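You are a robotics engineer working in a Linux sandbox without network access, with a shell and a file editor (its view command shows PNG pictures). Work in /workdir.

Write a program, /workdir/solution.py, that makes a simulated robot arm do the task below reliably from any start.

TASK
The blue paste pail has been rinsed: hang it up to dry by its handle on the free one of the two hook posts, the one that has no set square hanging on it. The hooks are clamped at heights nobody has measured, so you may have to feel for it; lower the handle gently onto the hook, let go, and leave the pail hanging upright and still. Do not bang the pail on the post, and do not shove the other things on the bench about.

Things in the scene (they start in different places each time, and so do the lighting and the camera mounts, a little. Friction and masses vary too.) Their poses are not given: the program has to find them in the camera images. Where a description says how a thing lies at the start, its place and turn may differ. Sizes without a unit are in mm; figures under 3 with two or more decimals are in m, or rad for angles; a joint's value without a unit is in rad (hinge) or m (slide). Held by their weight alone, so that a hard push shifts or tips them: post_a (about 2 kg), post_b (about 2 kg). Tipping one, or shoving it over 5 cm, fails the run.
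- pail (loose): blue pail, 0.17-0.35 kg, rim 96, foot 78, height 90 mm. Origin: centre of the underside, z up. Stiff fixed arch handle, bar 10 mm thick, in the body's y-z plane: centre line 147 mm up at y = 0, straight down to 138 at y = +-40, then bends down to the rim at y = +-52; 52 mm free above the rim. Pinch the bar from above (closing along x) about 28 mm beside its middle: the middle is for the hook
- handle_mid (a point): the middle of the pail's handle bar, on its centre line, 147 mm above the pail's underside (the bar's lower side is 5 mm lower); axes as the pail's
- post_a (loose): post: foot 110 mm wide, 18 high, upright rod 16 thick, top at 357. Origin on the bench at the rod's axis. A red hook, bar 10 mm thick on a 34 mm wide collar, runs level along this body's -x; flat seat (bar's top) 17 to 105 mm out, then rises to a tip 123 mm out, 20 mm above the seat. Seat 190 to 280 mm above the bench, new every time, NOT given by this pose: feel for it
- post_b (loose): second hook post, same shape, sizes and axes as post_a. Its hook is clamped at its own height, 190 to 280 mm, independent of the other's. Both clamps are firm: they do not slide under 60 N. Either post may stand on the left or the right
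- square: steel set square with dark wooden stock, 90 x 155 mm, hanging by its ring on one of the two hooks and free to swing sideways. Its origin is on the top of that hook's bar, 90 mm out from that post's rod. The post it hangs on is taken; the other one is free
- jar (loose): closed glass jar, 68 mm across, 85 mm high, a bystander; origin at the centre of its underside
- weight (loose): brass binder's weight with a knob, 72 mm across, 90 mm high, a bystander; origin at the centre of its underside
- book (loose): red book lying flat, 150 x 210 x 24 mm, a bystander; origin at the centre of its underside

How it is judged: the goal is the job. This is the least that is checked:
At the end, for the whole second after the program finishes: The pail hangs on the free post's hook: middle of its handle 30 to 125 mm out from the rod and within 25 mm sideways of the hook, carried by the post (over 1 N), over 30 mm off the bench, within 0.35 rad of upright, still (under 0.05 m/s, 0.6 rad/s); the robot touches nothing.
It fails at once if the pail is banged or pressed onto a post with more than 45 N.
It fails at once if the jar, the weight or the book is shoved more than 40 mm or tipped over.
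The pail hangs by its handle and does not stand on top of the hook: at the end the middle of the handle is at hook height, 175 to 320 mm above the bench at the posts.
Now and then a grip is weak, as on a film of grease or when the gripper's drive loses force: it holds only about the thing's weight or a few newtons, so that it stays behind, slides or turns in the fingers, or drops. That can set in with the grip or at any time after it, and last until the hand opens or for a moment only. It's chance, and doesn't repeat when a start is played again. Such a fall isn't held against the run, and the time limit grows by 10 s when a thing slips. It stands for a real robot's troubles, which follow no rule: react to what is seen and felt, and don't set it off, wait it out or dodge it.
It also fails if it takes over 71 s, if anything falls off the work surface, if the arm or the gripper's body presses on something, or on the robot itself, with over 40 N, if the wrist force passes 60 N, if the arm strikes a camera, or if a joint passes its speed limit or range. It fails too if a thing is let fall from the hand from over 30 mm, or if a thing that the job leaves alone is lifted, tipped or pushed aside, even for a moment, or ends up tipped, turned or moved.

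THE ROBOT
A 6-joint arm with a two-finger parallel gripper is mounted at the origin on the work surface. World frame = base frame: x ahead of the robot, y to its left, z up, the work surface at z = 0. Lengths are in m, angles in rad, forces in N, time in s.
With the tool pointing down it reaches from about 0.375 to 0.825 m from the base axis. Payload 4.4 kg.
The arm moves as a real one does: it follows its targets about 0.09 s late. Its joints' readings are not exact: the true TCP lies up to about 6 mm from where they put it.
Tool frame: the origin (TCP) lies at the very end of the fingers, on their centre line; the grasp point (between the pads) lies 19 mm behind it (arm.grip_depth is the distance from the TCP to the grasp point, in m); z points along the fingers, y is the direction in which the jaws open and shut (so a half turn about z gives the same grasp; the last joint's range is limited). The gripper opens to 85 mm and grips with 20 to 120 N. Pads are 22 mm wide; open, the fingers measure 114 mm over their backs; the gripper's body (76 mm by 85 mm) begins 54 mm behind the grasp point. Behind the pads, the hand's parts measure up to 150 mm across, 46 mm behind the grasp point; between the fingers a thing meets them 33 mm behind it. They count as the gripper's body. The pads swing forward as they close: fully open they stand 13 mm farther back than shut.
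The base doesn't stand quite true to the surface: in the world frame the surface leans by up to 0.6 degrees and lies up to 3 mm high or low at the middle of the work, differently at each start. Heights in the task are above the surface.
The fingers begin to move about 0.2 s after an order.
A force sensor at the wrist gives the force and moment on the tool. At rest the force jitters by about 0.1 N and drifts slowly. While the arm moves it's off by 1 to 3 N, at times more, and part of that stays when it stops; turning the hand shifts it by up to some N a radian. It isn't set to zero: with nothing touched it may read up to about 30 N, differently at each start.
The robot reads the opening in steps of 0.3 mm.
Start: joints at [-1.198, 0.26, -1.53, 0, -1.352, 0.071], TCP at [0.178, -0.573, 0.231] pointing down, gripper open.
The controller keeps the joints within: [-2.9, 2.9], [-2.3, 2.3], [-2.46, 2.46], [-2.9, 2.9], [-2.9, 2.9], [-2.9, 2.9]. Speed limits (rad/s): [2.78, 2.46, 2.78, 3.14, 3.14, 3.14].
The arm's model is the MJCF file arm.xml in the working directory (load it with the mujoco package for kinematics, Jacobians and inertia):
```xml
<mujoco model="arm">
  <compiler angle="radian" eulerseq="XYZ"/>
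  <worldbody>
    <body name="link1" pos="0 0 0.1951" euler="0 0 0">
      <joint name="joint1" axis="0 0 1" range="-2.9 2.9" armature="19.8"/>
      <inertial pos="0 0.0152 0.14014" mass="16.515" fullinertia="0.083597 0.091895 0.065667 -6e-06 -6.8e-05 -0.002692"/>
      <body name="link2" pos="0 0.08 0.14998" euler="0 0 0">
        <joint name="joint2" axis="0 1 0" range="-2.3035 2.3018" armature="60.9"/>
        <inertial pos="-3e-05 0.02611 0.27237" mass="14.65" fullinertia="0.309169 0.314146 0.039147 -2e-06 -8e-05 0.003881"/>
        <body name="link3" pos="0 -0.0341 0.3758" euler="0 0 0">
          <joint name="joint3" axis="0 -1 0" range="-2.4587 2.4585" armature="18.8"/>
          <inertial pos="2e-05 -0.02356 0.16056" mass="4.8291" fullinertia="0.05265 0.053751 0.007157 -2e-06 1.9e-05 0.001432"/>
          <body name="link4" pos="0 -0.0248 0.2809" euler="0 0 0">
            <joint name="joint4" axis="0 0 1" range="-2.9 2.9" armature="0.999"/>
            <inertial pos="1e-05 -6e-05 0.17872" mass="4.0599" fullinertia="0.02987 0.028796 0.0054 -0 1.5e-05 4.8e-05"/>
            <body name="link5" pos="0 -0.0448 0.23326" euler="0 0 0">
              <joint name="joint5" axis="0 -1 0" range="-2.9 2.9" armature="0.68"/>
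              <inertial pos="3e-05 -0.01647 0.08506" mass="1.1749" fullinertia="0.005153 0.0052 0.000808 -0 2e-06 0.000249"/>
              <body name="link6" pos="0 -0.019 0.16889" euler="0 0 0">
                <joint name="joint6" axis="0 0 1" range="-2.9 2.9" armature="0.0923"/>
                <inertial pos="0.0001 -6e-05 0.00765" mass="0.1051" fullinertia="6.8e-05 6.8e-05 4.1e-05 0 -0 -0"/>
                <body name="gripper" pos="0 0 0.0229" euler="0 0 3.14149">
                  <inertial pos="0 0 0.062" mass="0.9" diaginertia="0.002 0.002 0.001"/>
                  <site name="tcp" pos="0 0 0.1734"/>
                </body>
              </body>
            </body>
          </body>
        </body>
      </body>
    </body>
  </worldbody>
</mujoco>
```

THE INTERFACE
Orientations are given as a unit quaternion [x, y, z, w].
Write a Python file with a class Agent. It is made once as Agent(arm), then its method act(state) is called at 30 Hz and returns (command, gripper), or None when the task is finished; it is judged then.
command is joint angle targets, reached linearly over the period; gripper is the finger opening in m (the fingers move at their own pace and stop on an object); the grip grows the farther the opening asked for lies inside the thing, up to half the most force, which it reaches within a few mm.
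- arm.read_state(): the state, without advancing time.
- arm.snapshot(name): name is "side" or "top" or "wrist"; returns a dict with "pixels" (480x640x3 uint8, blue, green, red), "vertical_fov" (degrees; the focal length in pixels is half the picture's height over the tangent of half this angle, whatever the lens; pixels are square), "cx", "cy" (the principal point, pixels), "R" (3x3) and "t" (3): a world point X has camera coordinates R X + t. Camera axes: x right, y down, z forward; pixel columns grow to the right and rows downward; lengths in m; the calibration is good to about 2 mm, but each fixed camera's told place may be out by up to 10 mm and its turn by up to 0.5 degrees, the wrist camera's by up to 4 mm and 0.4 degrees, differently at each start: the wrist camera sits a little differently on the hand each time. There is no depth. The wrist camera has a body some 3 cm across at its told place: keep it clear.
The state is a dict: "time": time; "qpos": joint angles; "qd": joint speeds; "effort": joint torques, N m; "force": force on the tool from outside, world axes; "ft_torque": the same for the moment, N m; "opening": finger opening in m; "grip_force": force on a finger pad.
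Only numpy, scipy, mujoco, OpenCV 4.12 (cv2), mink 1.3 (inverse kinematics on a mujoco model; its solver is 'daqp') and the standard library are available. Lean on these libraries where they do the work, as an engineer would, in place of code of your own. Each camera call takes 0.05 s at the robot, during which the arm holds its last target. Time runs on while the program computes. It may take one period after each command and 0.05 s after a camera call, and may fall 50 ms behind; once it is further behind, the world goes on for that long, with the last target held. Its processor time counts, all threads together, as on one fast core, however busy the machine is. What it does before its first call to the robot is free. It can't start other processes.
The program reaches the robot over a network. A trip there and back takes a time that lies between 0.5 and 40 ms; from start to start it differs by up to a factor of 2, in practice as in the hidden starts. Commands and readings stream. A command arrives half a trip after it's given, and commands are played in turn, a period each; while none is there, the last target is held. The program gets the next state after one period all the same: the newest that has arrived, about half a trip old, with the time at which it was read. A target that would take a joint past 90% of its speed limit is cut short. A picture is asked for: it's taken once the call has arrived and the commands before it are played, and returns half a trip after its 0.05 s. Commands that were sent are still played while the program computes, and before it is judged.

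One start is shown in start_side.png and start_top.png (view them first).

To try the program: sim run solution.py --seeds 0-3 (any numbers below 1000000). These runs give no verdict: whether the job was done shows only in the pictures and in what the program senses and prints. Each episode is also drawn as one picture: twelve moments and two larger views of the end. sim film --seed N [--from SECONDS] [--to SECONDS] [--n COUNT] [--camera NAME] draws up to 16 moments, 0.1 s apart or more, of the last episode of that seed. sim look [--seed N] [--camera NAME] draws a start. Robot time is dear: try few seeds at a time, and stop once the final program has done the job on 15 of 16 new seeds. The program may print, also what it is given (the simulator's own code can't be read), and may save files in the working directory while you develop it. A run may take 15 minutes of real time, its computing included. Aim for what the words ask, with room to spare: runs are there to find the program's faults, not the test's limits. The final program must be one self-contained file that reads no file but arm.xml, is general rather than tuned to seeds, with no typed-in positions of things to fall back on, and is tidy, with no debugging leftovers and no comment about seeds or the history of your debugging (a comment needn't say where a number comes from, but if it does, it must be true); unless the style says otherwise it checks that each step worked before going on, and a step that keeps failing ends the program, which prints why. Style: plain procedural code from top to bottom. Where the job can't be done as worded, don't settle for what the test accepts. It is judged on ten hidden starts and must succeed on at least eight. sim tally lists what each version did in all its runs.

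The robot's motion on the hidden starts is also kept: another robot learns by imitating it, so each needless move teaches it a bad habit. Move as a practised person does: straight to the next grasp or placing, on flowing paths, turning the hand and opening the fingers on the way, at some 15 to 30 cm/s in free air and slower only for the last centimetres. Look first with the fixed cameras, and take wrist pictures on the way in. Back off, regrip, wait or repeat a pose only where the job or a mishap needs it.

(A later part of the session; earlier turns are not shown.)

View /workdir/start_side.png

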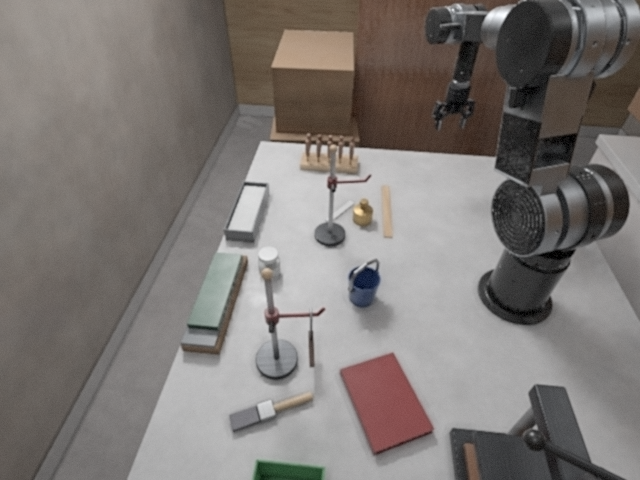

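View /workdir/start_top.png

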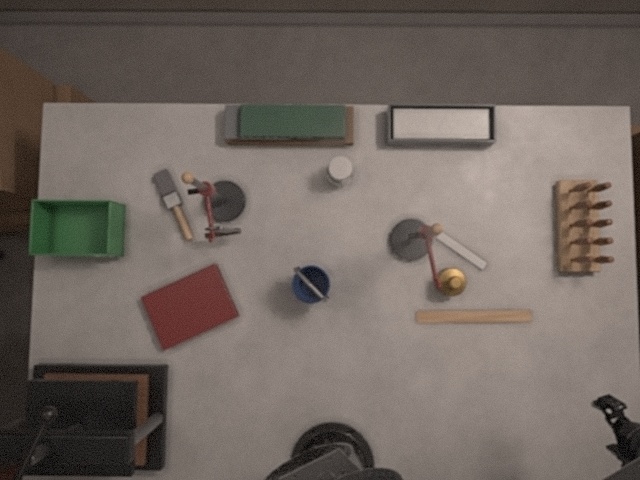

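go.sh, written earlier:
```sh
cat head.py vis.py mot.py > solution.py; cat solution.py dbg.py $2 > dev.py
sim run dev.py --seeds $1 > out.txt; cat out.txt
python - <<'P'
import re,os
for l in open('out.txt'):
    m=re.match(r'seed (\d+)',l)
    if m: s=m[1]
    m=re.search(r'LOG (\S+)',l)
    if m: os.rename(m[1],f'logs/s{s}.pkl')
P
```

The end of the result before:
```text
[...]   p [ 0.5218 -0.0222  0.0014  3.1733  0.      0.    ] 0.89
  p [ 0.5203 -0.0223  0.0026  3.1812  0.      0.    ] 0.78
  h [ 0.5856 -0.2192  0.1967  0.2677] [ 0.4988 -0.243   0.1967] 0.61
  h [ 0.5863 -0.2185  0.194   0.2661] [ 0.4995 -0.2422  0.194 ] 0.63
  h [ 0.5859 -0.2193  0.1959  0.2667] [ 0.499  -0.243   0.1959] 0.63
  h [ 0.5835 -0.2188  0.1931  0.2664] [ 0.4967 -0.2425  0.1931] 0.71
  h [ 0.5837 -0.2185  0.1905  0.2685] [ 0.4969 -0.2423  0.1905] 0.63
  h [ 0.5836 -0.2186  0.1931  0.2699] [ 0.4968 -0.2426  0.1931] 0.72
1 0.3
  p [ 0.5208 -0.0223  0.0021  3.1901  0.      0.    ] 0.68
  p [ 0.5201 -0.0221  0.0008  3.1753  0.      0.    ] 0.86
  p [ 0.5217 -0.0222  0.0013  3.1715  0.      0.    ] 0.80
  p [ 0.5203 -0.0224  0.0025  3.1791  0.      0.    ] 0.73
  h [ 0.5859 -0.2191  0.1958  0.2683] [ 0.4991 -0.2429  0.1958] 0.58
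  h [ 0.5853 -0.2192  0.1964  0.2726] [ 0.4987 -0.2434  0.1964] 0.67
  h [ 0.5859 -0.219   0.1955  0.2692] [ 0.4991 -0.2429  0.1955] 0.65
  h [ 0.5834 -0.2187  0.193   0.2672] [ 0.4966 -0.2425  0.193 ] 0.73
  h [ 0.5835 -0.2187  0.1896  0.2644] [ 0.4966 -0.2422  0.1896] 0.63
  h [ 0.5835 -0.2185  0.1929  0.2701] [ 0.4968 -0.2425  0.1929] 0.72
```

```bash
cd /workdir; sed -i 's/0, CAP \* np/0, 0.5 * np/' vis.py; python - <<'E'
s=open('mot.py').read()
a=s.index('def follow(');b=s.index('def move_fingers')
s=s[:a]+'''def new_course(path, slow_zones):
    """A path made ready to follow. Setting `aim` eases it over to a better end pose."""
    hands, lefts = timed(path, slow_zones)
    return SimpleNamespace(hands=hands, lefts=lefts, left=lefts[0], index=0.0, done=False,
                           aim=path[-1], easing=np.zeros(6), fix=np.zeros(6), trail=[path[0]])


def advance(robot, course, pace=1.0):
    """Go one period further along the course."""
    end, last = course.hands[-1], len(course.hands) - 1
    wanted = course.aim - end
    wanted[3] = wrap(wanted[3])
    course.easing += 0.35 * (wanted - course.easing)
    course.fix += 0.35 * (course.easing - course.fix)
    course.index = min(course.index + pace, last)
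    k = min(int(course.index), last - 1)
    hand = course.hands[k] + (course.index - k) * (course.hands[k + 1] - course.hands[k])
    course.left = course.lefts[round(course.index)]
    course.done = course.index == last and np.abs(wanted - course.fix).max() < 5e-4
    swung = (rot_z(course.fix[3]) - np.eye(3)) @ (hand[:3] - end[:3])
    course.trail.append(shifted(hand + course.fix, swung))
    yield from tick(robot, course.trail[-1])


def brake(robot, course):
    for pace in (0.8, 0.6, 0.4, 0.2):
        yield from advance(robot, course, pace)


def move(robot, goal, speed, corners=()):
    """A plain move through free air."""
    path = hand_path(robot.hand, goal, corners, [(0.04, 0.04)] * len(corners), 100)
    course = new_course(path, [(0, speed)])
    while not course.done:
        yield from advance(robot, course)


def stop_here(robot):
    """Take back the way by which the target has run ahead of the hand."""
    yield from tick(robot, measured_hand(robot))


def force_change(robot):
    """How the force differs from what it was a moment ago."""
    return np.mean(robot.forces[-2:], axis=0) - np.median(robot.forces[-18:-4], axis=0)


'''+s[b:]
s=s.replace('''    robot.state = yield robot.joints, robot.fingers
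''','''    robot.state = yield robot.joints, robot.fingers
    robot.forces.append(robot.state["force"])
''').replace("joints=None, state=None)","joints=None, state=None,\n            forces=[])")
s=s.replace('''def move_fingers(robot, opening):
    """Order an opening and wait until the fingers have come to rest."""
    robot.fingers, readings = opening, []
    while len(readings) < 45:
        yield from tick(robot)
        readings.append(robot.state["opening"])
        if len(readings) > 9 and np.ptp(readings[-3:]) < 4e-4:
            return
''','''def await_fingers(robot):
    """Wait until the fingers have reached the opening ordered, or press on something."""
    for _ in range(45):
        yield from tick(robot)
        pressing = robot.fingers == SHUT and robot.state["grip_force"] > 15
        if pressing or abs(robot.state["opening"] - robot.fingers) < 0.002:
            return


def holding(robot):
    return 0.005 < robot.state["opening"] < 0.016
''')
s=s.replace("hand_at(HANG_OUT, HOVER), []","hand_at(HANG_OUT, -OVERRUN), []")
s=s.replace("options.append([lifted, middle + bow * toward_base(middle), front, mouth, inside])","options.append([lifted, middle + bow * toward_base(middle), front, mouth, inside, over])")
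s=s.replace('''    mouth, inside = hand_at(0.15, THREAD_LIFT)[:3], hand_at(0.108, THREAD_LIFT)[:3]
''','''    mouth, inside = hand_at(0.15, THREAD_LIFT)[:3], hand_at(0.106, THREAD_LIFT)[:3]
    over = hand_at(HANG_OUT, 0.014)[:3]
''')
s=s.replace('''[(0.06, 0.08), (1, 1), (0.08, 1), (1, 0.01), (0.012, 1)],
                     (0.02, 0.125)''','''[(0.06, 0.08), (1, 1), (0.08, 1), (1, 0.01), (0.012, 1), (1, 0.006)],
                     (0.02, 0.14)''')
s=s.replace("def plan_carry(robot, scene, grip, flip):","def plan_carry(robot, scene, grip, flip):")
a=s.index('def job(robot)');b=s.index('class Agent')
s=s[:a]+'''def pick_up(robot, scene):
    """Reach for the handle, looking on the way, and pinch it. Returns the pail's pose in the
    hand and which way round it goes on the hook, or None if the bar was missed."""
    pail, grip, flip = choose_grip(robot, scene, scene.pail)
    course = new_course(plan_reach(robot, scene, unwound(compose(pail, grip))),
                        [(0.015, 0.08), (0.06, 0.15), (0.16, FREE_SPEED)])
    print("plan", pail, grip, flip, scene.hook)
    robot.fingers, looks, views, planned = OPEN, [0.12, 0.045], [], pail
    while not course.done:
        if looks and course.left <= looks[0]:
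            looks.pop(0)
            views.append(wrist_view(robot))
            pail, match = fit_outline(views, "blue", pail_outline, pail, [0.015, 0.015, 0.005, 0.2, 0, 0],
                                      (30, 16, 8, 4) if looks else (12, 6, 3))
            print("pail", robot.state["time"], pail, match)
            course.aim = compose(pail, grip)
            if not looks and match < 0.3:
                yield from brake(robot, course)
                return None
        if course.left < 0.003:
            robot.fingers = SHUT
        yield from advance(robot, course)
        if np.linalg.norm(force_change(robot)) > 10:
            yield from stop_here(robot)
            return None
    if not scene.aligned:
        error = np.append(pail[:3] - planned[:3], 0)
        scene.hook, scene.taken, scene.aligned = scene.hook + error, scene.taken + error, True
    view = wrist_view(robot)
    scene.pail, match = fit_outline([view], "blue", pail_outline, pail, [0.004, 0.004, 0.003, 0.05, 0, 0], (6, 3))
    yield from await_fingers(robot)
    held = compose(invert(view["hand"]), scene.pail)
    print("grip", robot.state["time"], robot.state["opening"], robot.state["grip_force"], held - invert(grip), match)
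    return (held, flip) if holding(robot) else None


def slipped_pose(held, slip):
    """The pail in the hand after sliding (x, y, z) and turning about the pinched point."""
    pivot = np.concatenate([UP * PINCH_DEPTH + slip[:3], [0, 0, slip[3]]])
    return compose(pivot, shifted(held, -UP * PINCH_DEPTH))


def measure_slip(view, held):
    """How the pail has moved in the fingers, and whether it is still held about as it was."""
    def outline(slip, eye):
        return pail_outline(compose(view["hand"], slipped_pose(held, slip)), eye)

    slip, match = fit_outline([view], "blue", outline, np.zeros(4), [0.001, 0.004, 0.003, 0.15], (24, 8, 3))
    print("   slip", slip, match)
    return slip, match > 0.4 and abs(slip[2]) < 0.006 and abs(slip[3]) < 0.1


def carry_to_hook(robot, scene, held, flip):
    """Lift the pail, thread its handle over the hook's tip and lower it until the hook bears.
    Returns how that ended, and the way that the hand came."""
    course = new_course(plan_carry(robot, scene, invert(held), flip),
                        [(0.012, 0.011), (0.02, 0.03), (0.04, 0.07), (0.14, 0.12), (0.22, FREE_SPEED)])
    looks, views, lifted = [0.15, 0.11, 0.075], [], course.left - 0.04
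    while not course.done:
        firm = True
        if course.left <= lifted:
            lifted = -1
            _, firm = measure_slip(wrist_view(robot), held)
        elif looks and course.left <= looks[0]:
            looks.pop(0)
            views.append(wrist_view(robot))
            slip, firm = measure_slip(views[-1], held)
            hook, match = fit_outline(views, "red", hook_outline, scene.hook, [0.01, 0.01, 0.006, 0.1],
                                      (40, 20, 10, 4) if len(views) < 3 else (12, 6, 3))
            print("hook", robot.state["time"], hook, match)
            if match > 0.3:
                scene.hook = hook
            elif len(views) > 1:
                yield from brake(robot, course)
                return "the hook was not where expected", course.trail
            if firm:
                course.aim = compose(hanging(scene.hook, flip, HANG_OUT, -OVERRUN), invert(held))
                moved = to_world(slipped_pose(held, slip), UP * HANDLE_Z) - to_world(held, UP * HANDLE_Z)
                course.aim = shifted(course.aim, -axes_of(course.aim) @ moved)
        if not firm or not holding(robot):
            yield from brake(robot, course)
            return "the pail slipped", course.trail
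        yield from advance(robot, course)
        push = force_change(robot)
        if course.left < 2.2 * OVERRUN and push[2] > 1.5:
            print("touch", robot.state["time"], measured_hand(robot)[2] - course.aim[2] - OVERRUN)
            yield from stop_here(robot)
            return "seated", course.trail
        if np.linalg.norm(push) > (4 if course.left < 0.11 else 9):
            print("bump", robot.state["time"], push, course.left)
            yield from stop_here(robot)
            return "the pail touched something", course.trail
    return "the hook was not felt", course.trail


def put_back(robot, trail):
    """Retrace the way to where the pail stood and lower it until the bench bears."""
    path = np.array([robot.hand, *trail[::-1]])
    run = path_run(path)
    path = np.column_stack([np.interp(np.linspace(0, run[-1], 150), run, c) for c in path.T])
    course = new_course(gaussian_filter1d(path, 1.0, axis=0, mode="nearest"), [(0.02, 0.025), (0.12, 0.2)])
    while not course.done and holding(robot):
        yield from advance(robot, course)
        if course.left < 0.035 and force_change(robot)[2] > 4:
            yield from stop_here(robot)
            return


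def let_go(robot):
    """Open the fingers and draw them up, clear of the handle."""
    robot.fingers = LOOSE
    yield from await_fingers(robot)
    yield from move(robot, shifted(robot.hand, 0.06 * axes_of(robot.hand)[:, 2]), 0.2)


def hangs_still(robot, scene, flip):
    """Whether the pail is on the hook. If it is, return once it has stopped swinging."""
    pail, seen = hanging(scene.hook, flip, HANG_OUT, 0), []
    while len(seen) < 60:
        pail, match = fit_outline([wrist_view(robot)], "blue", pail_outline, pail,
                                  [0.01, 0.01, 0.005, 0.2, 0, 0], (20, 8, 3))
        out, beside, lift = (to_world(pail, UP * HANDLE_Z) - scene.hook[:3]) @ rot_z(scene.hook[3]) * [-1, 1, 1]
        print("hang", robot.state["time"], np.array([out, beside, lift, wrap(pail[3] - scene.hook[3] - flip), match]))
        if match < 0.25 or not (0.04 < out < TIP_OUT and abs(beside) < 0.025 and abs(lift - BAR_R) < 0.015):
            return False
        seen.append([out, beside, RIM_R * pail[3]])
        if len(seen) >= 3 and np.ptp(seen[-3:], axis=0).max() < 0.0025:
            return True
        yield from tick(robot)
    raise Failure("the pail hangs on the hook but keeps swinging")


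def find_again(robot, scene):
    """Look for the pail after a mishap."""
    for _ in range(12):
        yield from tick(robot)
    scene.pail, match = find_pail(wrist_view(robot))
    print("again", scene.pail, match)
    if match < 0.4:
        raise Failure("the pail is not standing")


def job(robot):
    robot.joints = robot.state["qpos"].copy()
    robot.hand = measured_hand(robot)
    robot.forces = [robot.state["force"]] * 18
    scene = survey(robot)
    for _ in range(4):
        taken = yield from pick_up(robot, scene)
        if taken is None:
            outcome = "the handle was missed"
            yield from let_go(robot)
        else:
            held, flip = taken
            outcome, trail = yield from carry_to_hook(robot, scene, held, flip)
            print(outcome, robot.state["time"])
            if outcome != "seated" and holding(robot):
                yield from put_back(robot, trail)
            yield from let_go(robot)
            if (yield from hangs_still(robot, scene, flip)):
                print("The pail hangs on the free hook.")
                return
        yield from find_again(robot, scene)
    raise Failure(outcome)


'''+s[b:]
s=s.replace("weight=find_weight(top))","weight=find_weight(top), aligned=False)")
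open('mot.py','w').write(s)
s=open('head.py').read()
s=s.replace('HOVER = 0.005','OVERRUN = 0.007')
open('head.py','w').write(s)
E
bash go.sh 2-7 | grep -v drawn
```

```text
seed 2: ran (11.56 s)
  peaks (forces smoothed over 0.04 s; joint_speed as a share of its limit): {'wrist_N': 14.88, 'joint_speed': 0.31}
  printed:
    plan [ 0.4709 -0.0434  0.      2.9854  0.      0.    ] [ 0.     -0.028   0.1247  1.5708  0.      0.    ] 3.141592653589793 [ 0.6966  0.1305  0.253  -0.2548]
    pail 2.55 [ 0.4657 -0.0399 -0.0011  3.0002  0.      0.    ] 0.7721518987341772
    pail 3.05 [ 0.465  -0.0401 -0.0015  3.0006  0.      0.    ] 0.7658227848101266
    grip 4.0417 0.008150000000000001 58.45455005764961 [-0.0001  0.0006  0.0003  6.2726 -0.0003  0.0018] 0.881578947368421
       slip [ 0.     -0.0014  0.0009  0.0123] 0.8289473684210527
       slip [-0.0001 -0.0018  0.0002  0.1462] 0.35526315789473684
    hook 5.5667 [ 0.6942  0.1332  0.2506 -0.241 ] 0.5714285714285714
    the pail slipped 5.7667
    hang 9.7333 [0.09  0.    0.005 0.    0.   ]
    again [ 0.4822 -0.0323  0.     -0.956   0.      0.    ] 0.024691358024691357
    Stopped: the pail is not standing
    LOG logs/929691805442.pkl end 10.1917
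seed 3: ran (11.23 s, 0.06 s of it while the program computed)
  peaks (forces smoothed over 0.04 s; joint_speed as a share of its limit): {'wrist_N': 5.06, 'joint_speed': 0.25}
  printed:
    plan [ 0.4783 -0.0781  0.      3.5067  0.      0.    ] [ 0.     -0.028   0.1247  1.5708  0.      0.    ] 3.141592653589793 [ 0.6552 -0.1741  0.2018  0.0215]
    pail 2.5 [ 0.4803 -0.0704 -0.0025  3.5174  0.      0.    ] 0.7901234567901234
    pail 3.0 [ 0.4798 -0.0703 -0.0019  3.5025  0.      0.    ] 0.7080745341614907
    grip 4.0 0.007824000000000001 58.46239730715752 [ 0.0001  0.0001 -0.0002  6.2666  0.0006  0.0014] 0.6493506493506493
       slip [-0.0001  0.0007  0.0013  0.0045] 0.6578947368421053
       slip [-0.      0.001   0.0009  0.004 ] 0.6052631578947368
    hook 5.3667 [ 0.6575 -0.1669  0.1997  0.0451] 0.40816326530612246
       slip [-0.      0.0006  0.0007  0.0036] 0.631578947368421
    hook 5.7667 [ 0.6555 -0.1669  0.2023  0.0486] 0.5102040816326531
       slip [-0.      0.0007  0.0004  0.0057] 0.5789473684210527
    hook 6.2 [ 0.6551 -0.1668  0.2029  0.0529] 0.5918367346938775
    touch 8.5333 -0.0047693001155638065
    seated 8.5667
    hang 9.6667 [0.0906 0.0021 0.0024 0.0168 0.7407]
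    hang 9.7667 [0.0906 0.0021 0.0019 0.0184 0.7284]
    hang 9.8667 [0.0902 0.0014 0.0006 0.007  0.675 ]
    The pail hangs on the free hook.
    LOG logs/926594511154.pkl end 9.8667
seed 4: ran (11.62 s)
  peaks (forces smoothed over 0.04 s; joint_speed as a share of its limit): {'wrist_N': 8.0, 'joint_speed': 0.55}
  printed:
    plan [ 0.5392 -0.0191  0.      3.9386  0.      0.    ] [ 0.     -0.028   0.1247  1.5708  0.      0.    ] 3.141592653589793 [ 0.704   0.1836  0.2348 -0.2764]
    pail 2.6833 [ 0.5522 -0.0232  0.0005  3.9318  0.      0.    ] 0.7647058823529411
    pail 3.175 [ 0.5518 -0.0237  0.0014  3.9219  0.      0.    ] 0.7865853658536586
    grip 4.1667 0.008150000000000001 58.462938610464334 [-0.0004 -0.001  -0.0018  6.2774  0.0002  0.0002] 0.8051948051948052
       slip [ 0.0001  0.0003  0.0017 -0.0005] 0.7792207792207793
       slip [ 0.      0.0005  0.0019 -0.0001] 0.7792207792207793
    hook 5.9667 [ 0.717   0.1851  0.2368 -0.254 ] 0.7142857142857143
       slip [0.     0.0008 0.0019 0.0022] 0.7792207792207793
    hook 6.3917 [ 0.7143  0.184   0.2412 -0.2481] 0.6938775510204082
       slip [ 0.      0.0006  0.0019 -0.0023] 0.7662337662337663
    hook 6.7917 [ 0.7144  0.1841  0.241  -0.2448] 0.7210884353741497
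    touch 8.925 -0.0024461747800049944
    seated 8.9583
    hang 10.0583 [0.0899 0.0017 0.0026 0.0136 0.7407]
    hang 10.15 [0.0899 0.0021 0.0026 0.0118 0.8395]
    hang 10.25 [0.0899 0.0015 0.0024 0.0107 0.825 ]
    The pail hangs on the free hook.
    LOG logs/927147034609.pkl end 10.25
seed 5: ran (11.12 s)
  peaks (forces smoothed over 0.04 s; joint_speed as a share of its limit): {'wrist_N': 4.21, 'joint_speed': 0.28}
  printed:
    plan [ 0.416  -0.0917  0.      3.4274  0.      0.    ] [ 0.     -0.028   0.1247  1.5708  0.      0.    ] 3.141592653589793 [ 0.6666 -0.2314  0.2777 -0.1322]
    pail 2.3167 [ 0.42   -0.0956 -0.0029  3.4191  0.      0.    ] 0.7875
    pail 2.8083 [ 0.4195 -0.0954 -0.0028  3.4096  0.      0.    ] 0.7701863354037267
    grip 3.8083 0.008150000000000001 58.35651934146881 [0.0003 0.0018 0.0007 6.2667 0.0016 0.0048] 0.7236842105263158
       slip [-0.     -0.0013  0.0009  0.0134] 0.6710526315789473
       slip [-0.     -0.0015  0.001   0.0113] 0.6578947368421053
    hook 5.3333 [ 0.6739 -0.2378  0.2757 -0.1304] 0.2653061224489796
       slip [ 0.     -0.0012  0.0009  0.0124] 0.5921052631578947
    hook 5.7667 [ 0.6711 -0.2379  0.279  -0.1269] 0.4489795918367347
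       slip [ 0.     -0.0014  0.0007  0.0141] 0.618421052631579
    hook 6.2 [ 0.6708 -0.2381  0.2795 -0.1276] 0.564625850340136
    touch 8.425 -0.003917154477539258
    seated 8.4583
    hang 9.5583 [0.0911 0.0026 0.0021 0.0176 0.8519]
    hang 9.65 [0.0909 0.0034 0.0018 0.0176 0.8272]
    hang 9.75 [0.091  0.0031 0.0018 0.0207 0.8395]
    The pail hangs on the free hook.
    LOG logs/927160479537.pkl end 9.75
seed 6: ran (11.87 s)
  peaks (forces smoothed over 0.04 s; joint_speed as a share of its limit): {'wrist_N': 4.1, 'joint_speed': 0.43}
  printed:
    plan [ 0.45   -0.1434  0.      3.9118  0.      0.    ] [ 0.     -0.028   0.1247  1.5708  0.      0.    ] 3.141592653589793 [ 0.6506  0.2965  0.2012 -0.068 ]
    pail 2.1417 [ 0.455  -0.1398  0.0057  3.896   0.      0.    ] 0.825
    pail 2.6667 [ 0.4546 -0.1401  0.0068  3.8862  0.      0.    ] 0.8571428571428571
    grip 3.6167 0.007824000000000001 58.83992224931717 [0.0012 0.0007 0.0007 6.2732 0.0033 0.0025] 0.8552631578947368
       slip [-0.0001 -0.0014  0.0008  0.0141] 0.7236842105263158
       slip [-0.     -0.0014  0.0005  0.015 ] 0.7368421052631579
    hook 6.075 [ 0.658   0.3002  0.2085 -0.0741] 0.42857142857142855
       slip [-0.0001 -0.0012  0.0005  0.0147] 0.6973684210526315
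    hook 6.4667 [ 0.6567  0.2992  0.2106 -0.0745] 0.5612244897959183
       slip [-0.     -0.0013  0.0006  0.0134] 0.6447368421052632
    hook 6.9 [ 0.6565  0.2991  0.211  -0.074 ] 0.6190476190476191
    touch 9.1667 -0.003973660488992303
    seated 9.2
    hang 10.3 [0.0909 0.002  0.0017 0.0177 0.8519]
    hang 10.4 [0.0909 0.0019 0.0016 0.0145 0.8519]
    hang 10.5 [0.0909 0.0014 0.0011 0.014  0.8272]
    The pail hangs on the free hook.
    LOG logs/938991405139.pkl end 10.5
seed 7: ran (7.09 s, 0.07 s of it while the program computed)
  peaks (forces smoothed over 0.04 s; joint_speed as a share of its limit): {'wrist_N': 11.29, 'joint_speed': 0.42}
  printed:
    plan [ 0.4801 -0.1509  0.     -0.1954  0.      0.    ] [ 0.     -0.0245  0.1251  1.5708  0.     -0.22  ] 0 [ 0.6313 -0.0969  0.2333 -0.1702]
    pail 2.5167 [ 0.4832 -0.1489 -0.0001 -0.1972  0.      0.    ] 0.7951807228915663
    pail 3.0167 [ 0.483  -0.1488  0.0003 -0.1914  0.      0.    ] 0.7602339181286549
    grip 4.0167 0.008150000000000001 58.53501107543707 [-0.     -0.0001 -0.0006  0.0174 -0.0001  0.0033] 0.6986301369863014
    bump 4.05 [ 0.8831 -0.7941  9.7924] 0.36448678742233886
    the pail touched something 4.0833
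    hang 5.25 [0.09  0.    0.005 0.    0.   ]
    again [ 0.5104 -0.1533  0.      1.0487  0.      0.    ] 0.02564102564102564
    Stopped: the pail is not standing
    LOG logs/934003779974.pkl end 5.7167
6 run
```

```bash
cd /workdir; python w.py 7 3.5 4.6 1; cp pics/a.png pics/b.png; python w.py 2 4.5 9.8 2
```

View /workdir/pics/a.png

View /workdir/pics/b.png

```text
3.52 [ 0.478 -0.173  0.127  1.379] 0.042 [-0.679 -0.35   0.425] [-0.068  0.074  0.161] 0.0421 0.0 cpu 0.000
3.55 [ 0.478 -0.173  0.126  1.379] 0.0 [-0.811  0.108  0.017] [-0.072  0.086  0.163] 0.0421 0.0 cpu 0.000
3.58 [ 0.478 -0.173  0.126  1.379] 0.0 [-0.884  0.336 -0.232] [-0.068  0.094  0.173] 0.0421 0.0 cpu 0.000
3.62 [ 0.478 -0.173  0.126  1.379] 0.0 [-1.187  0.007 -0.435] [-0.067  0.095  0.164] 0.0421 0.0 cpu 0.000
3.65 [ 0.478 -0.173  0.125  1.379] 0.0 [-0.978 -0.015 -0.593] [-0.066  0.113  0.176] 0.0421 0.0 cpu 0.000
3.68 [ 0.478 -0.173  0.125  1.379] 0.0 [-1.103 -0.148 -0.405] [-0.06   0.104  0.182] 0.0421 0.0 cpu 0.025
3.78 [ 0.478 -0.173  0.125  1.379] 0.0 [-0.967 -0.426 -0.368] [-0.076  0.08   0.17 ] 0.0408 0.0 cpu 0.000
3.82 [ 0.478 -0.173  0.125  1.379] 0.0 [-0.855 -0.429 -0.448] [-0.089  0.085  0.182] 0.0362 0.0 cpu 0.000
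3.85 [ 0.478 -0.173  0.125  1.379] 0.0 [-0.846 -0.493 -0.068] [-0.083  0.081  0.173] 0.0313 0.0 cpu 0.000
3.88 [ 0.478 -0.173  0.125  1.379] 0.0 [-0.885 -0.405 -0.036] [-0.076  0.079  0.17 ] 0.0261 0.0 cpu 0.000
3.92 [ 0.478 -0.173  0.125  1.379] 0.0 [-0.978 -0.64  -0.097] [-0.082  0.082  0.172] 0.0212 0.0 cpu 0.000
3.95 [ 0.478 -0.173  0.125  1.379] 0.0 [-0.989 -0.316 -0.222] [-0.084  0.087  0.176] 0.0163 0.0 cpu 0.000
3.98 [ 0.478 -0.173  0.125  1.379] 0.0 [-0.891 -0.499 -0.192] [-0.083  0.084  0.166] 0.0111 0.0 cpu 0.000
4.02 [ 0.478 -0.173  0.126  1.379] 0.0 [ 0.084 -1.045  8.69 ] [ 0.141 -0.02   0.139] 0.0082 58.5 cpu 0.027
4.05 [ 0.478 -0.172  0.124  1.379] 0.0 [-0.057 -1.319 10.73 ] [ 0.182 -0.097  0.109] 0.0082 58.5 cpu 0.000
4.08 [ 0.478 -0.173  0.124  1.379] 0.0 [-0.058 -1.211 10.979] [ 0.212 -0.105  0.119] 0.0082 58.5 cpu 0.000
4.12 [ 0.478 -0.172  0.124  1.379] 0.0 [-0.089 -1.304 11.033] [ 0.208 -0.102  0.115] 0.0082 58.5 cpu 0.000
4.15 [ 0.478 -0.172  0.124  1.379] 0.03 [-0.163 -1.025 11.112] [ 0.217 -0.106  0.123] 0.0082 58.5 cpu 0.000
4.18 [ 0.478 -0.172  0.124  1.379] 0.03 [-0.1   -1.386 11.25 ] [ 0.198 -0.104  0.114] 0.0082 58.5 cpu 0.000
4.22 [ 0.478 -0.172  0.124  1.379] 0.03 [-0.208 -1.245 11.   ] [ 0.205 -0.11   0.108] 0.0082 58.5 cpu 0.000
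4.25 [ 0.478 -0.172  0.124  1.379] 0.03 [-0.174 -1.283 11.071] [ 0.212 -0.1    0.116] 0.0082 58.5 cpu 0.000
4.28 [ 0.478 -0.172  0.124  1.379] 0.03 [ 0.02  -1.291 10.952] [ 0.205 -0.11   0.118] 0.0082 58.5 cpu 0.000
4.32 [ 0.478 -0.172  0.124  1.379] 0.03 [-0.202 -1.518 11.038] [ 0.197 -0.098  0.118] 0.0082 58.5 cpu 0.000
4.35 [ 0.478 -0.172  0.124  1.379] 0.03 [-0.11  -1.215 11.145] [ 0.208 -0.102  0.116] 0.0082 58.5 cpu 0.000
4.38 [ 0.478 -0.172  0.124  1.379] 0.03 [-0.298 -0.51   1.832] [-0.061 -0.074  0.135] 0.0095 11.8 cpu 0.000
4.42 [ 0.478 -0.172  0.124  1.379] 0.03 [-0.659 -0.503  0.051] [-0.08   0.075  0.176] 0.0140 0.0 cpu 0.000
4.45 [ 0.478 -0.172  0.124  1.379] 0.03 [-0.887 -0.201 -0.311] [-0.079  0.085  0.17 ] 0.0189 0.0 cpu 0.000
4.48 [ 0.478 -0.172  0.124  1.379] 0.03 [-0.854 -0.33  -0.164] [-0.078  0.089  0.171] 0.0238 0.0 cpu 0.000
4.52 [ 0.478 -0.173  0.125  1.379] 0.03 [-0.844 -0.422  0.178] [-0.073  0.076  0.168] 0.0287 0.0 cpu 0.001
4.55 [ 0.478 -0.173  0.125  1.379] 0.03 [-0.812 -0.306 -0.1  ] [-0.083  0.081  0.169] 0.0300 0.0 cpu 0.001
4.58 [ 0.478 -0.173  0.126  1.379] 0.03 [-0.932 -0.267 -0.305] [-0.074  0.096  0.174] 0.0300 0.0 cpu 0.000
4.57 [ 0.469 -0.011  0.188 -1.719] 0.0 [ 1.576  0.216 -2.569] [-0.053 -0.129  0.011] 0.0082 58.4 cpu 0.000
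4.63 [ 0.47  -0.006  0.203 -1.724] 0.0 [ 0.481 -0.237 -2.924] [-0.063 -0.187  0.032] 0.0082 58.4 cpu 0.000
4.70 [ 0.471  0.001  0.215 -1.73 ] 0.0 [-0.873 -1.85  -2.735] [-0.306  0.096  0.003] 0.0082 58.2 cpu 0.000
4.77 [ 0.473  0.012  0.225 -1.737] 0.0 [-0.206 -1.228 -2.629] [-0.292  0.085  0.006] 0.0085 43.7 cpu 0.000
4.83 [ 0.475  0.025  0.232 -1.745] 0.0 [ 0.473  1.529 -2.457] [ 0.432 -0.011 -0.018] 0.0078 59.9 cpu 0.001
4.90 [ 0.477  0.04   0.237 -1.754] 0.0 [-0.282 -2.421 -1.836] [-0.556 -0.     0.019] 0.0078 59.9 cpu 0.000
4.97 [ 0.48   0.058  0.24  -1.764] 0.0 [-0.644 -0.73  -2.226] [-0.036 -0.036  0.012] 0.0078 59.9 cpu 0.000
5.03 [ 0.483  0.076  0.243 -1.774] 0.0 [-0.9   -0.938 -3.047] [-0.245 -0.003  0.01 ] 0.0078 59.9 cpu 0.000
5.10 [ 0.485  0.094  0.246 -1.784] 0.0 [ 0.651 -0.987 -3.391] [-0.122 -0.025  0.008] 0.0078 59.9 cpu 0.000
5.17 [ 0.488  0.112  0.249 -1.793] 0.0 [-0.668 -0.741 -3.324] [-0.126 -0.001  0.004] 0.0078 59.9 cpu 0.000
5.23 [ 0.491  0.129  0.251 -1.8  ] 0.0 [ 0.057  0.1   -3.398] [-0.12   0.009  0.012] 0.0078 59.9 cpu 0.000
5.30 [ 0.493  0.144  0.254 -1.806] 0.0 [-0.341  0.26  -3.691] [-0.088 -0.007  0.004] 0.0078 59.9 cpu 0.000
5.37 [ 0.495  0.158  0.256 -1.81 ] 0.0 [-0.198  0.744 -3.566] [-0.075 -0.011  0.005] 0.0078 59.9 cpu 0.001
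5.43 [ 0.498  0.169  0.258 -1.813] 0.0 [-0.238  0.771 -2.671] [-0.057 -0.025  0.002] 0.0078 59.9 cpu 0.001
5.50 [ 0.5    0.179  0.26  -1.814] 0.0 [-0.988  0.223 -3.06 ] [-0.067 -0.012 -0.001] 0.0078 59.9 cpu 0.000
5.57 [ 0.503  0.187  0.261 -1.815] 0.0 [-0.55   0.697 -2.785] [-0.071 -0.01   0.007] 0.0078 59.9 cpu 0.027
5.70 [ 0.505  0.191  0.262 -1.815] 0.0 [ 0.688  0.615 -2.439] [-0.001 -0.089  0.012] 0.0078 59.9 cpu 0.000
5.77 [ 0.505  0.191  0.262 -1.815] 0.0 [-0.089 -0.666 -2.527] [-0.139 -0.012 -0.002] 0.0078 59.9 cpu 0.000
5.83 [ 0.504  0.189  0.261 -1.815] 0.0 [ 0.038  0.476 -2.675] [-0.059 -0.017  0.002] 0.0078 59.9 cpu 0.000
5.90 [ 0.502  0.186  0.261 -1.815] 0.0 [-0.254 -0.178 -3.585] [-0.095 -0.015  0.004] 0.0078 59.9 cpu 0.000
5.97 [ 0.5    0.179  0.26  -1.814] 0.0 [-0.098  0.009 -2.948] [-0.125 -0.032 -0.003] 0.0078 59.9 cpu 0.000
6.03 [ 0.498  0.171  0.258 -1.813] 0.0 [ 0.185  1.591 -1.833] [ 0.061 -0.121  0.013] 0.0078 59.9 cpu 0.000
6.10 [ 0.496  0.159  0.256 -1.811] 0.0 [ 0.164  1.24  -2.781] [ 0.021 -0.093 -0.011] 0.0078 59.9 cpu 0.000
6.17 [ 0.494  0.147  0.254 -1.807] 0.0 [-0.615  0.46  -2.645] [-0.075  0.049 -0.006] 0.0078 59.9 cpu 0.000
6.23 [ 0.492  0.134  0.252 -1.802] 0.0 [-0.116  0.215 -3.276] [-0.037 -0.047  0.008] 0.0078 59.9 cpu 0.000
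6.30 [ 0.49   0.121  0.25  -1.797] 0.0 [ 0.238 -0.399 -3.17 ] [-0.168  0.015  0.005] 0.0078 59.9 cpu 0.000
6.37 [ 0.488  0.108  0.248 -1.791] 0.0 [-0.255  0.872 -2.751] [-0.132 -0.015  0.002] 0.0078 59.9 cpu 0.001
6.43 [ 0.486  0.095  0.246 -1.784] 0.0 [ 0.262 -0.262 -2.897] [-0.135 -0.023  0.003] 0.0078 59.9 cpu 0.000
6.50 [ 0.483  0.082  0.244 -1.777] 0.0 [ 0.041 -0.511 -2.662] [-0.118 -0.029 -0.002] 0.0078 59.9 cpu 0.000
6.57 [ 0.481  0.069  0.242 -1.77 ] 0.0 [ 0.62   0.01  -3.197] [-0.123 -0.028  0.002] 0.0078 59.9 cpu 0.000
6.63 [ 0.479  0.056  0.239 -1.762] 0.0 [-0.645 -0.672 -3.123] [-0.114 -0.029  0.01 ] 0.0078 59.9 cpu 0.000
6.70 [ 0.477  0.043  0.237 -1.755] 0.0 [ 0.372  0.307 -3.471] [-0.119 -0.026 -0.001] 0.0078 59.9 cpu 0.000
6.77 [ 0.475  0.03   0.234 -1.748] 0.0 [ 0.805  0.311 -3.099] [-0.11  -0.027  0.002] 0.0078 59.9 cpu 0.000
6.83 [ 0.474  0.018  0.229 -1.741] 0.0 [ 0.41  -0.182 -2.505] [-0.113 -0.015  0.003] 0.0078 59.9 cpu 0.000
6.90 [ 0.472  0.008  0.222 -1.735] 0.0 [-0.331 -0.494 -2.095] [-0.136 -0.021  0.005] 0.0078 59.9 cpu 0.000
6.97 [ 0.471  0.001  0.214 -1.73 ] 0.0 [ 0.07  -0.786 -2.279] [-0.161 -0.028  0.008] 0.0078 59.9 cpu 0.000
7.03 [ 0.47  -0.004  0.206 -1.726] 0.0 [-0.075 -0.325 -2.458] [-0.183 -0.029  0.006] 0.0078 59.9 cpu 0.000
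7.10 [ 0.47  -0.008  0.198 -1.723] 0.0 [-0.36  -0.667 -2.428] [-0.193  0.017  0.007] 0.0078 59.9 cpu 0.000
7.17 [ 0.469 -0.01   0.191 -1.72 ] 0.0 [ 0.336 -0.674 -2.462] [-0.179 -0.021  0.013] 0.0078 59.9 cpu 0.000
7.23 [ 0.469 -0.011  0.184 -1.718] 0.0 [-0.164 -0.738 -2.288] [-0.146 -0.027  0.013] 0.0078 59.9 cpu 0.000
7.30 [ 0.469 -0.012  0.178 -1.716] 0.0 [ 0.256 -0.447 -2.475] [-0.12  -0.025  0.004] 0.0078 59.9 cpu 0.000
7.37 [ 0.469 -0.012  0.173 -1.715] 0.0 [-0.431 -0.15  -2.906] [-0.106 -0.025  0.007] 0.0078 59.9 cpu 0.000
7.43 [ 0.469 -0.012  0.168 -1.714] 0.0 [-0.133 -0.699 -2.914] [-0.102 -0.017  0.   ] 0.0078 59.9 cpu 0.000
7.50 [ 0.469 -0.012  0.164 -1.714] 0.0 [ 0.109 -0.249 -3.211] [-0.102 -0.032  0.007] 0.0078 59.9 cpu 0.000
7.57 [ 0.469 -0.012  0.16  -1.713] 0.0 [-0.038 -0.116 -2.928] [-0.092 -0.018  0.001] 0.0078 59.9 cpu 0.000
7.63 [ 0.469 -0.012  0.157 -1.713] 0.0 [ 0.01  -0.314 -3.232] [-0.099 -0.026 -0.003] 0.0078 59.9 cpu 0.000
7.70 [ 0.469 -0.012  0.154 -1.712] 0.0 [-0.004  0.114 -3.162] [-0.095 -0.025  0.007] 0.0078 59.9 cpu 0.001
7.77 [ 0.469 -0.012  0.151 -1.712] 0.0 [-0.354 -0.018 -3.008] [-0.091 -0.033  0.001] 0.0078 59.9 cpu 0.000
7.83 [ 0.469 -0.012  0.149 -1.712] 0.0 [-0.135 -0.726 -2.817] [-0.091 -0.032  0.004] 0.0078 59.9 cpu 0.000
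7.90 [ 0.469 -0.012  0.147 -1.712] 0.0 [-0.632 -0.429 -2.883] [-0.092 -0.028  0.008] 0.0078 59.9 cpu 0.000
7.97 [ 0.469 -0.012  0.145 -1.712] 0.0 [-0.014 -0.355 -2.628] [-0.094 -0.032  0.01 ] 0.0078 59.9 cpu 0.001
8.03 [ 0.469 -0.012  0.143 -1.712] 0.0 [-0.147 -0.022 -2.559] [-0.096 -0.031  0.003] 0.0078 59.9 cpu 0.000
8.10 [ 0.469 -0.012  0.141 -1.712] 0.0 [ 0.168 -0.325 -2.243] [-0.088 -0.02   0.009] 0.0078 59.9 cpu 0.000
8.17 [ 0.469 -0.012  0.14  -1.712] 0.0 [ 0.029 -0.475 -2.879] [-0.096 -0.028 -0.002] 0.0078 59.9 cpu 0.000
8.23 [ 0.469 -0.012  0.138 -1.712] 0.0 [-0.162 -0.103 -2.713] [-0.097 -0.031  0.006] 0.0078 59.9 cpu 0.000
8.30 [ 0.469 -0.012  0.136 -1.712] 0.0 [-0.141  0.074 -2.686] [-0.092 -0.025  0.01 ] 0.0078 59.9 cpu 0.000
8.37 [ 0.469 -0.012  0.135 -1.712] 0.0 [-0.182 -0.063 -2.755] [-0.095 -0.025 -0.001] 0.0078 59.9 cpu 0.000
8.43 [ 0.469 -0.012  0.133 -1.712] 0.0 [ 0.072 -0.326 -2.806] [-0.093 -0.034 -0.004] 0.0078 59.9 cpu 0.000
8.50 [ 0.469 -0.012  0.131 -1.712] 0.0 [ 0.14  -0.368 -2.975] [-0.093 -0.034  0.011] 0.0078 59.9 cpu 0.000
8.57 [ 0.469 -0.012  0.13  -1.712] 0.0 [0.087 0.612 3.22 ] [-0.044 -0.003  0.006] 0.0078 60.6 cpu 0.000
8.63 [ 0.469 -0.012  0.132 -1.712] 0.03 [-0.434  1.937 11.843] [-0.061  0.097 -0.016] 0.0078 61.5 cpu 0.000
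8.70 [ 0.469 -0.012  0.132 -1.712] 0.03 [-0.48   2.731 15.402] [-0.055  0.112 -0.021] 0.0078 61.8 cpu 0.000
8.77 [ 0.469 -0.012  0.132 -1.712] 0.03 [-0.716  2.488 14.586] [-0.105  0.126 -0.016] 0.0078 61.8 cpu 0.000
8.83 [ 0.469 -0.012  0.132 -1.712] 0.03 [-0.557  2.435 14.876] [-0.096  0.131 -0.018] 0.0078 61.8 cpu 0.000
8.90 [ 0.469 -0.012  0.132 -1.712] 0.03 [-0.172  0.289 -0.013] [-0.106  0.029  0.002] 0.0150 0.1 cpu 0.000
8.97 [ 0.469 -0.012  0.132 -1.712] 0.03 [-0.088 -0.28  -0.05 ] [-0.155  0.009  0.006] 0.0251 0.0 cpu 0.000
9.03 [ 0.469 -0.012  0.133 -1.712] 0.03 [-0.244 -0.086 -0.101] [-0.145  0.003  0.002] 0.0300 0.0 cpu 0.000
9.10 [ 0.469 -0.012  0.136 -1.712] 0.03 [ 0.018 -0.162 -0.036] [-0.147  0.005  0.006] 0.0300 0.0 cpu 0.000
9.17 [ 0.469 -0.012  0.141 -1.712] 0.03 [ 0.82  -0.158 -0.11 ] [-0.128 -0.062  0.002] 0.0300 0.0 cpu 0.000
9.23 [ 0.469 -0.012  0.149 -1.712] 0.03 [ 0.405  0.084 -0.599] [-0.144 -0.015 -0.   ] 0.0300 0.0 cpu 0.000
9.30 [ 0.469 -0.012  0.16  -1.712] 0.03 [-0.207 -0.362 -1.128] [-0.143  0.021 -0.   ] 0.0300 0.0 cpu 0.000
9.37 [ 0.469 -0.012  0.171 -1.712] 0.03 [-0.48   0.103 -1.234] [-0.147  0.017  0.   ] 0.0300 0.0 cpu 0.000
9.43 [ 0.469 -0.012  0.18  -1.712] 0.03 [0.755 0.68  0.2  ] [-0.142  0.     0.01 ] 0.0300 0.0 cpu 0.000
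9.50 [ 0.469 -0.012  0.186 -1.712] 0.03 [ 0.111 -0.693 -0.236] [-0.147 -0.009  0.002] 0.0300 0.0 cpu 0.000
9.57 [ 0.469 -0.012  0.19  -1.712] 0.03 [ 0.909 -0.288  0.474] [-0.145 -0.005  0.008] 0.0300 0.0 cpu 0.000
9.63 [ 0.469 -0.012  0.192 -1.712] 0.03 [ 0.074 -0.726  0.697] [-0.137 -0.006  0.006] 0.0300 0.0 cpu 0.000
9.70 [ 0.469 -0.012  0.192 -1.712] 0.03 [ 0.367 -0.44   0.962] [-0.149 -0.012  0.016] 0.0300 0.0 cpu 0.000
```

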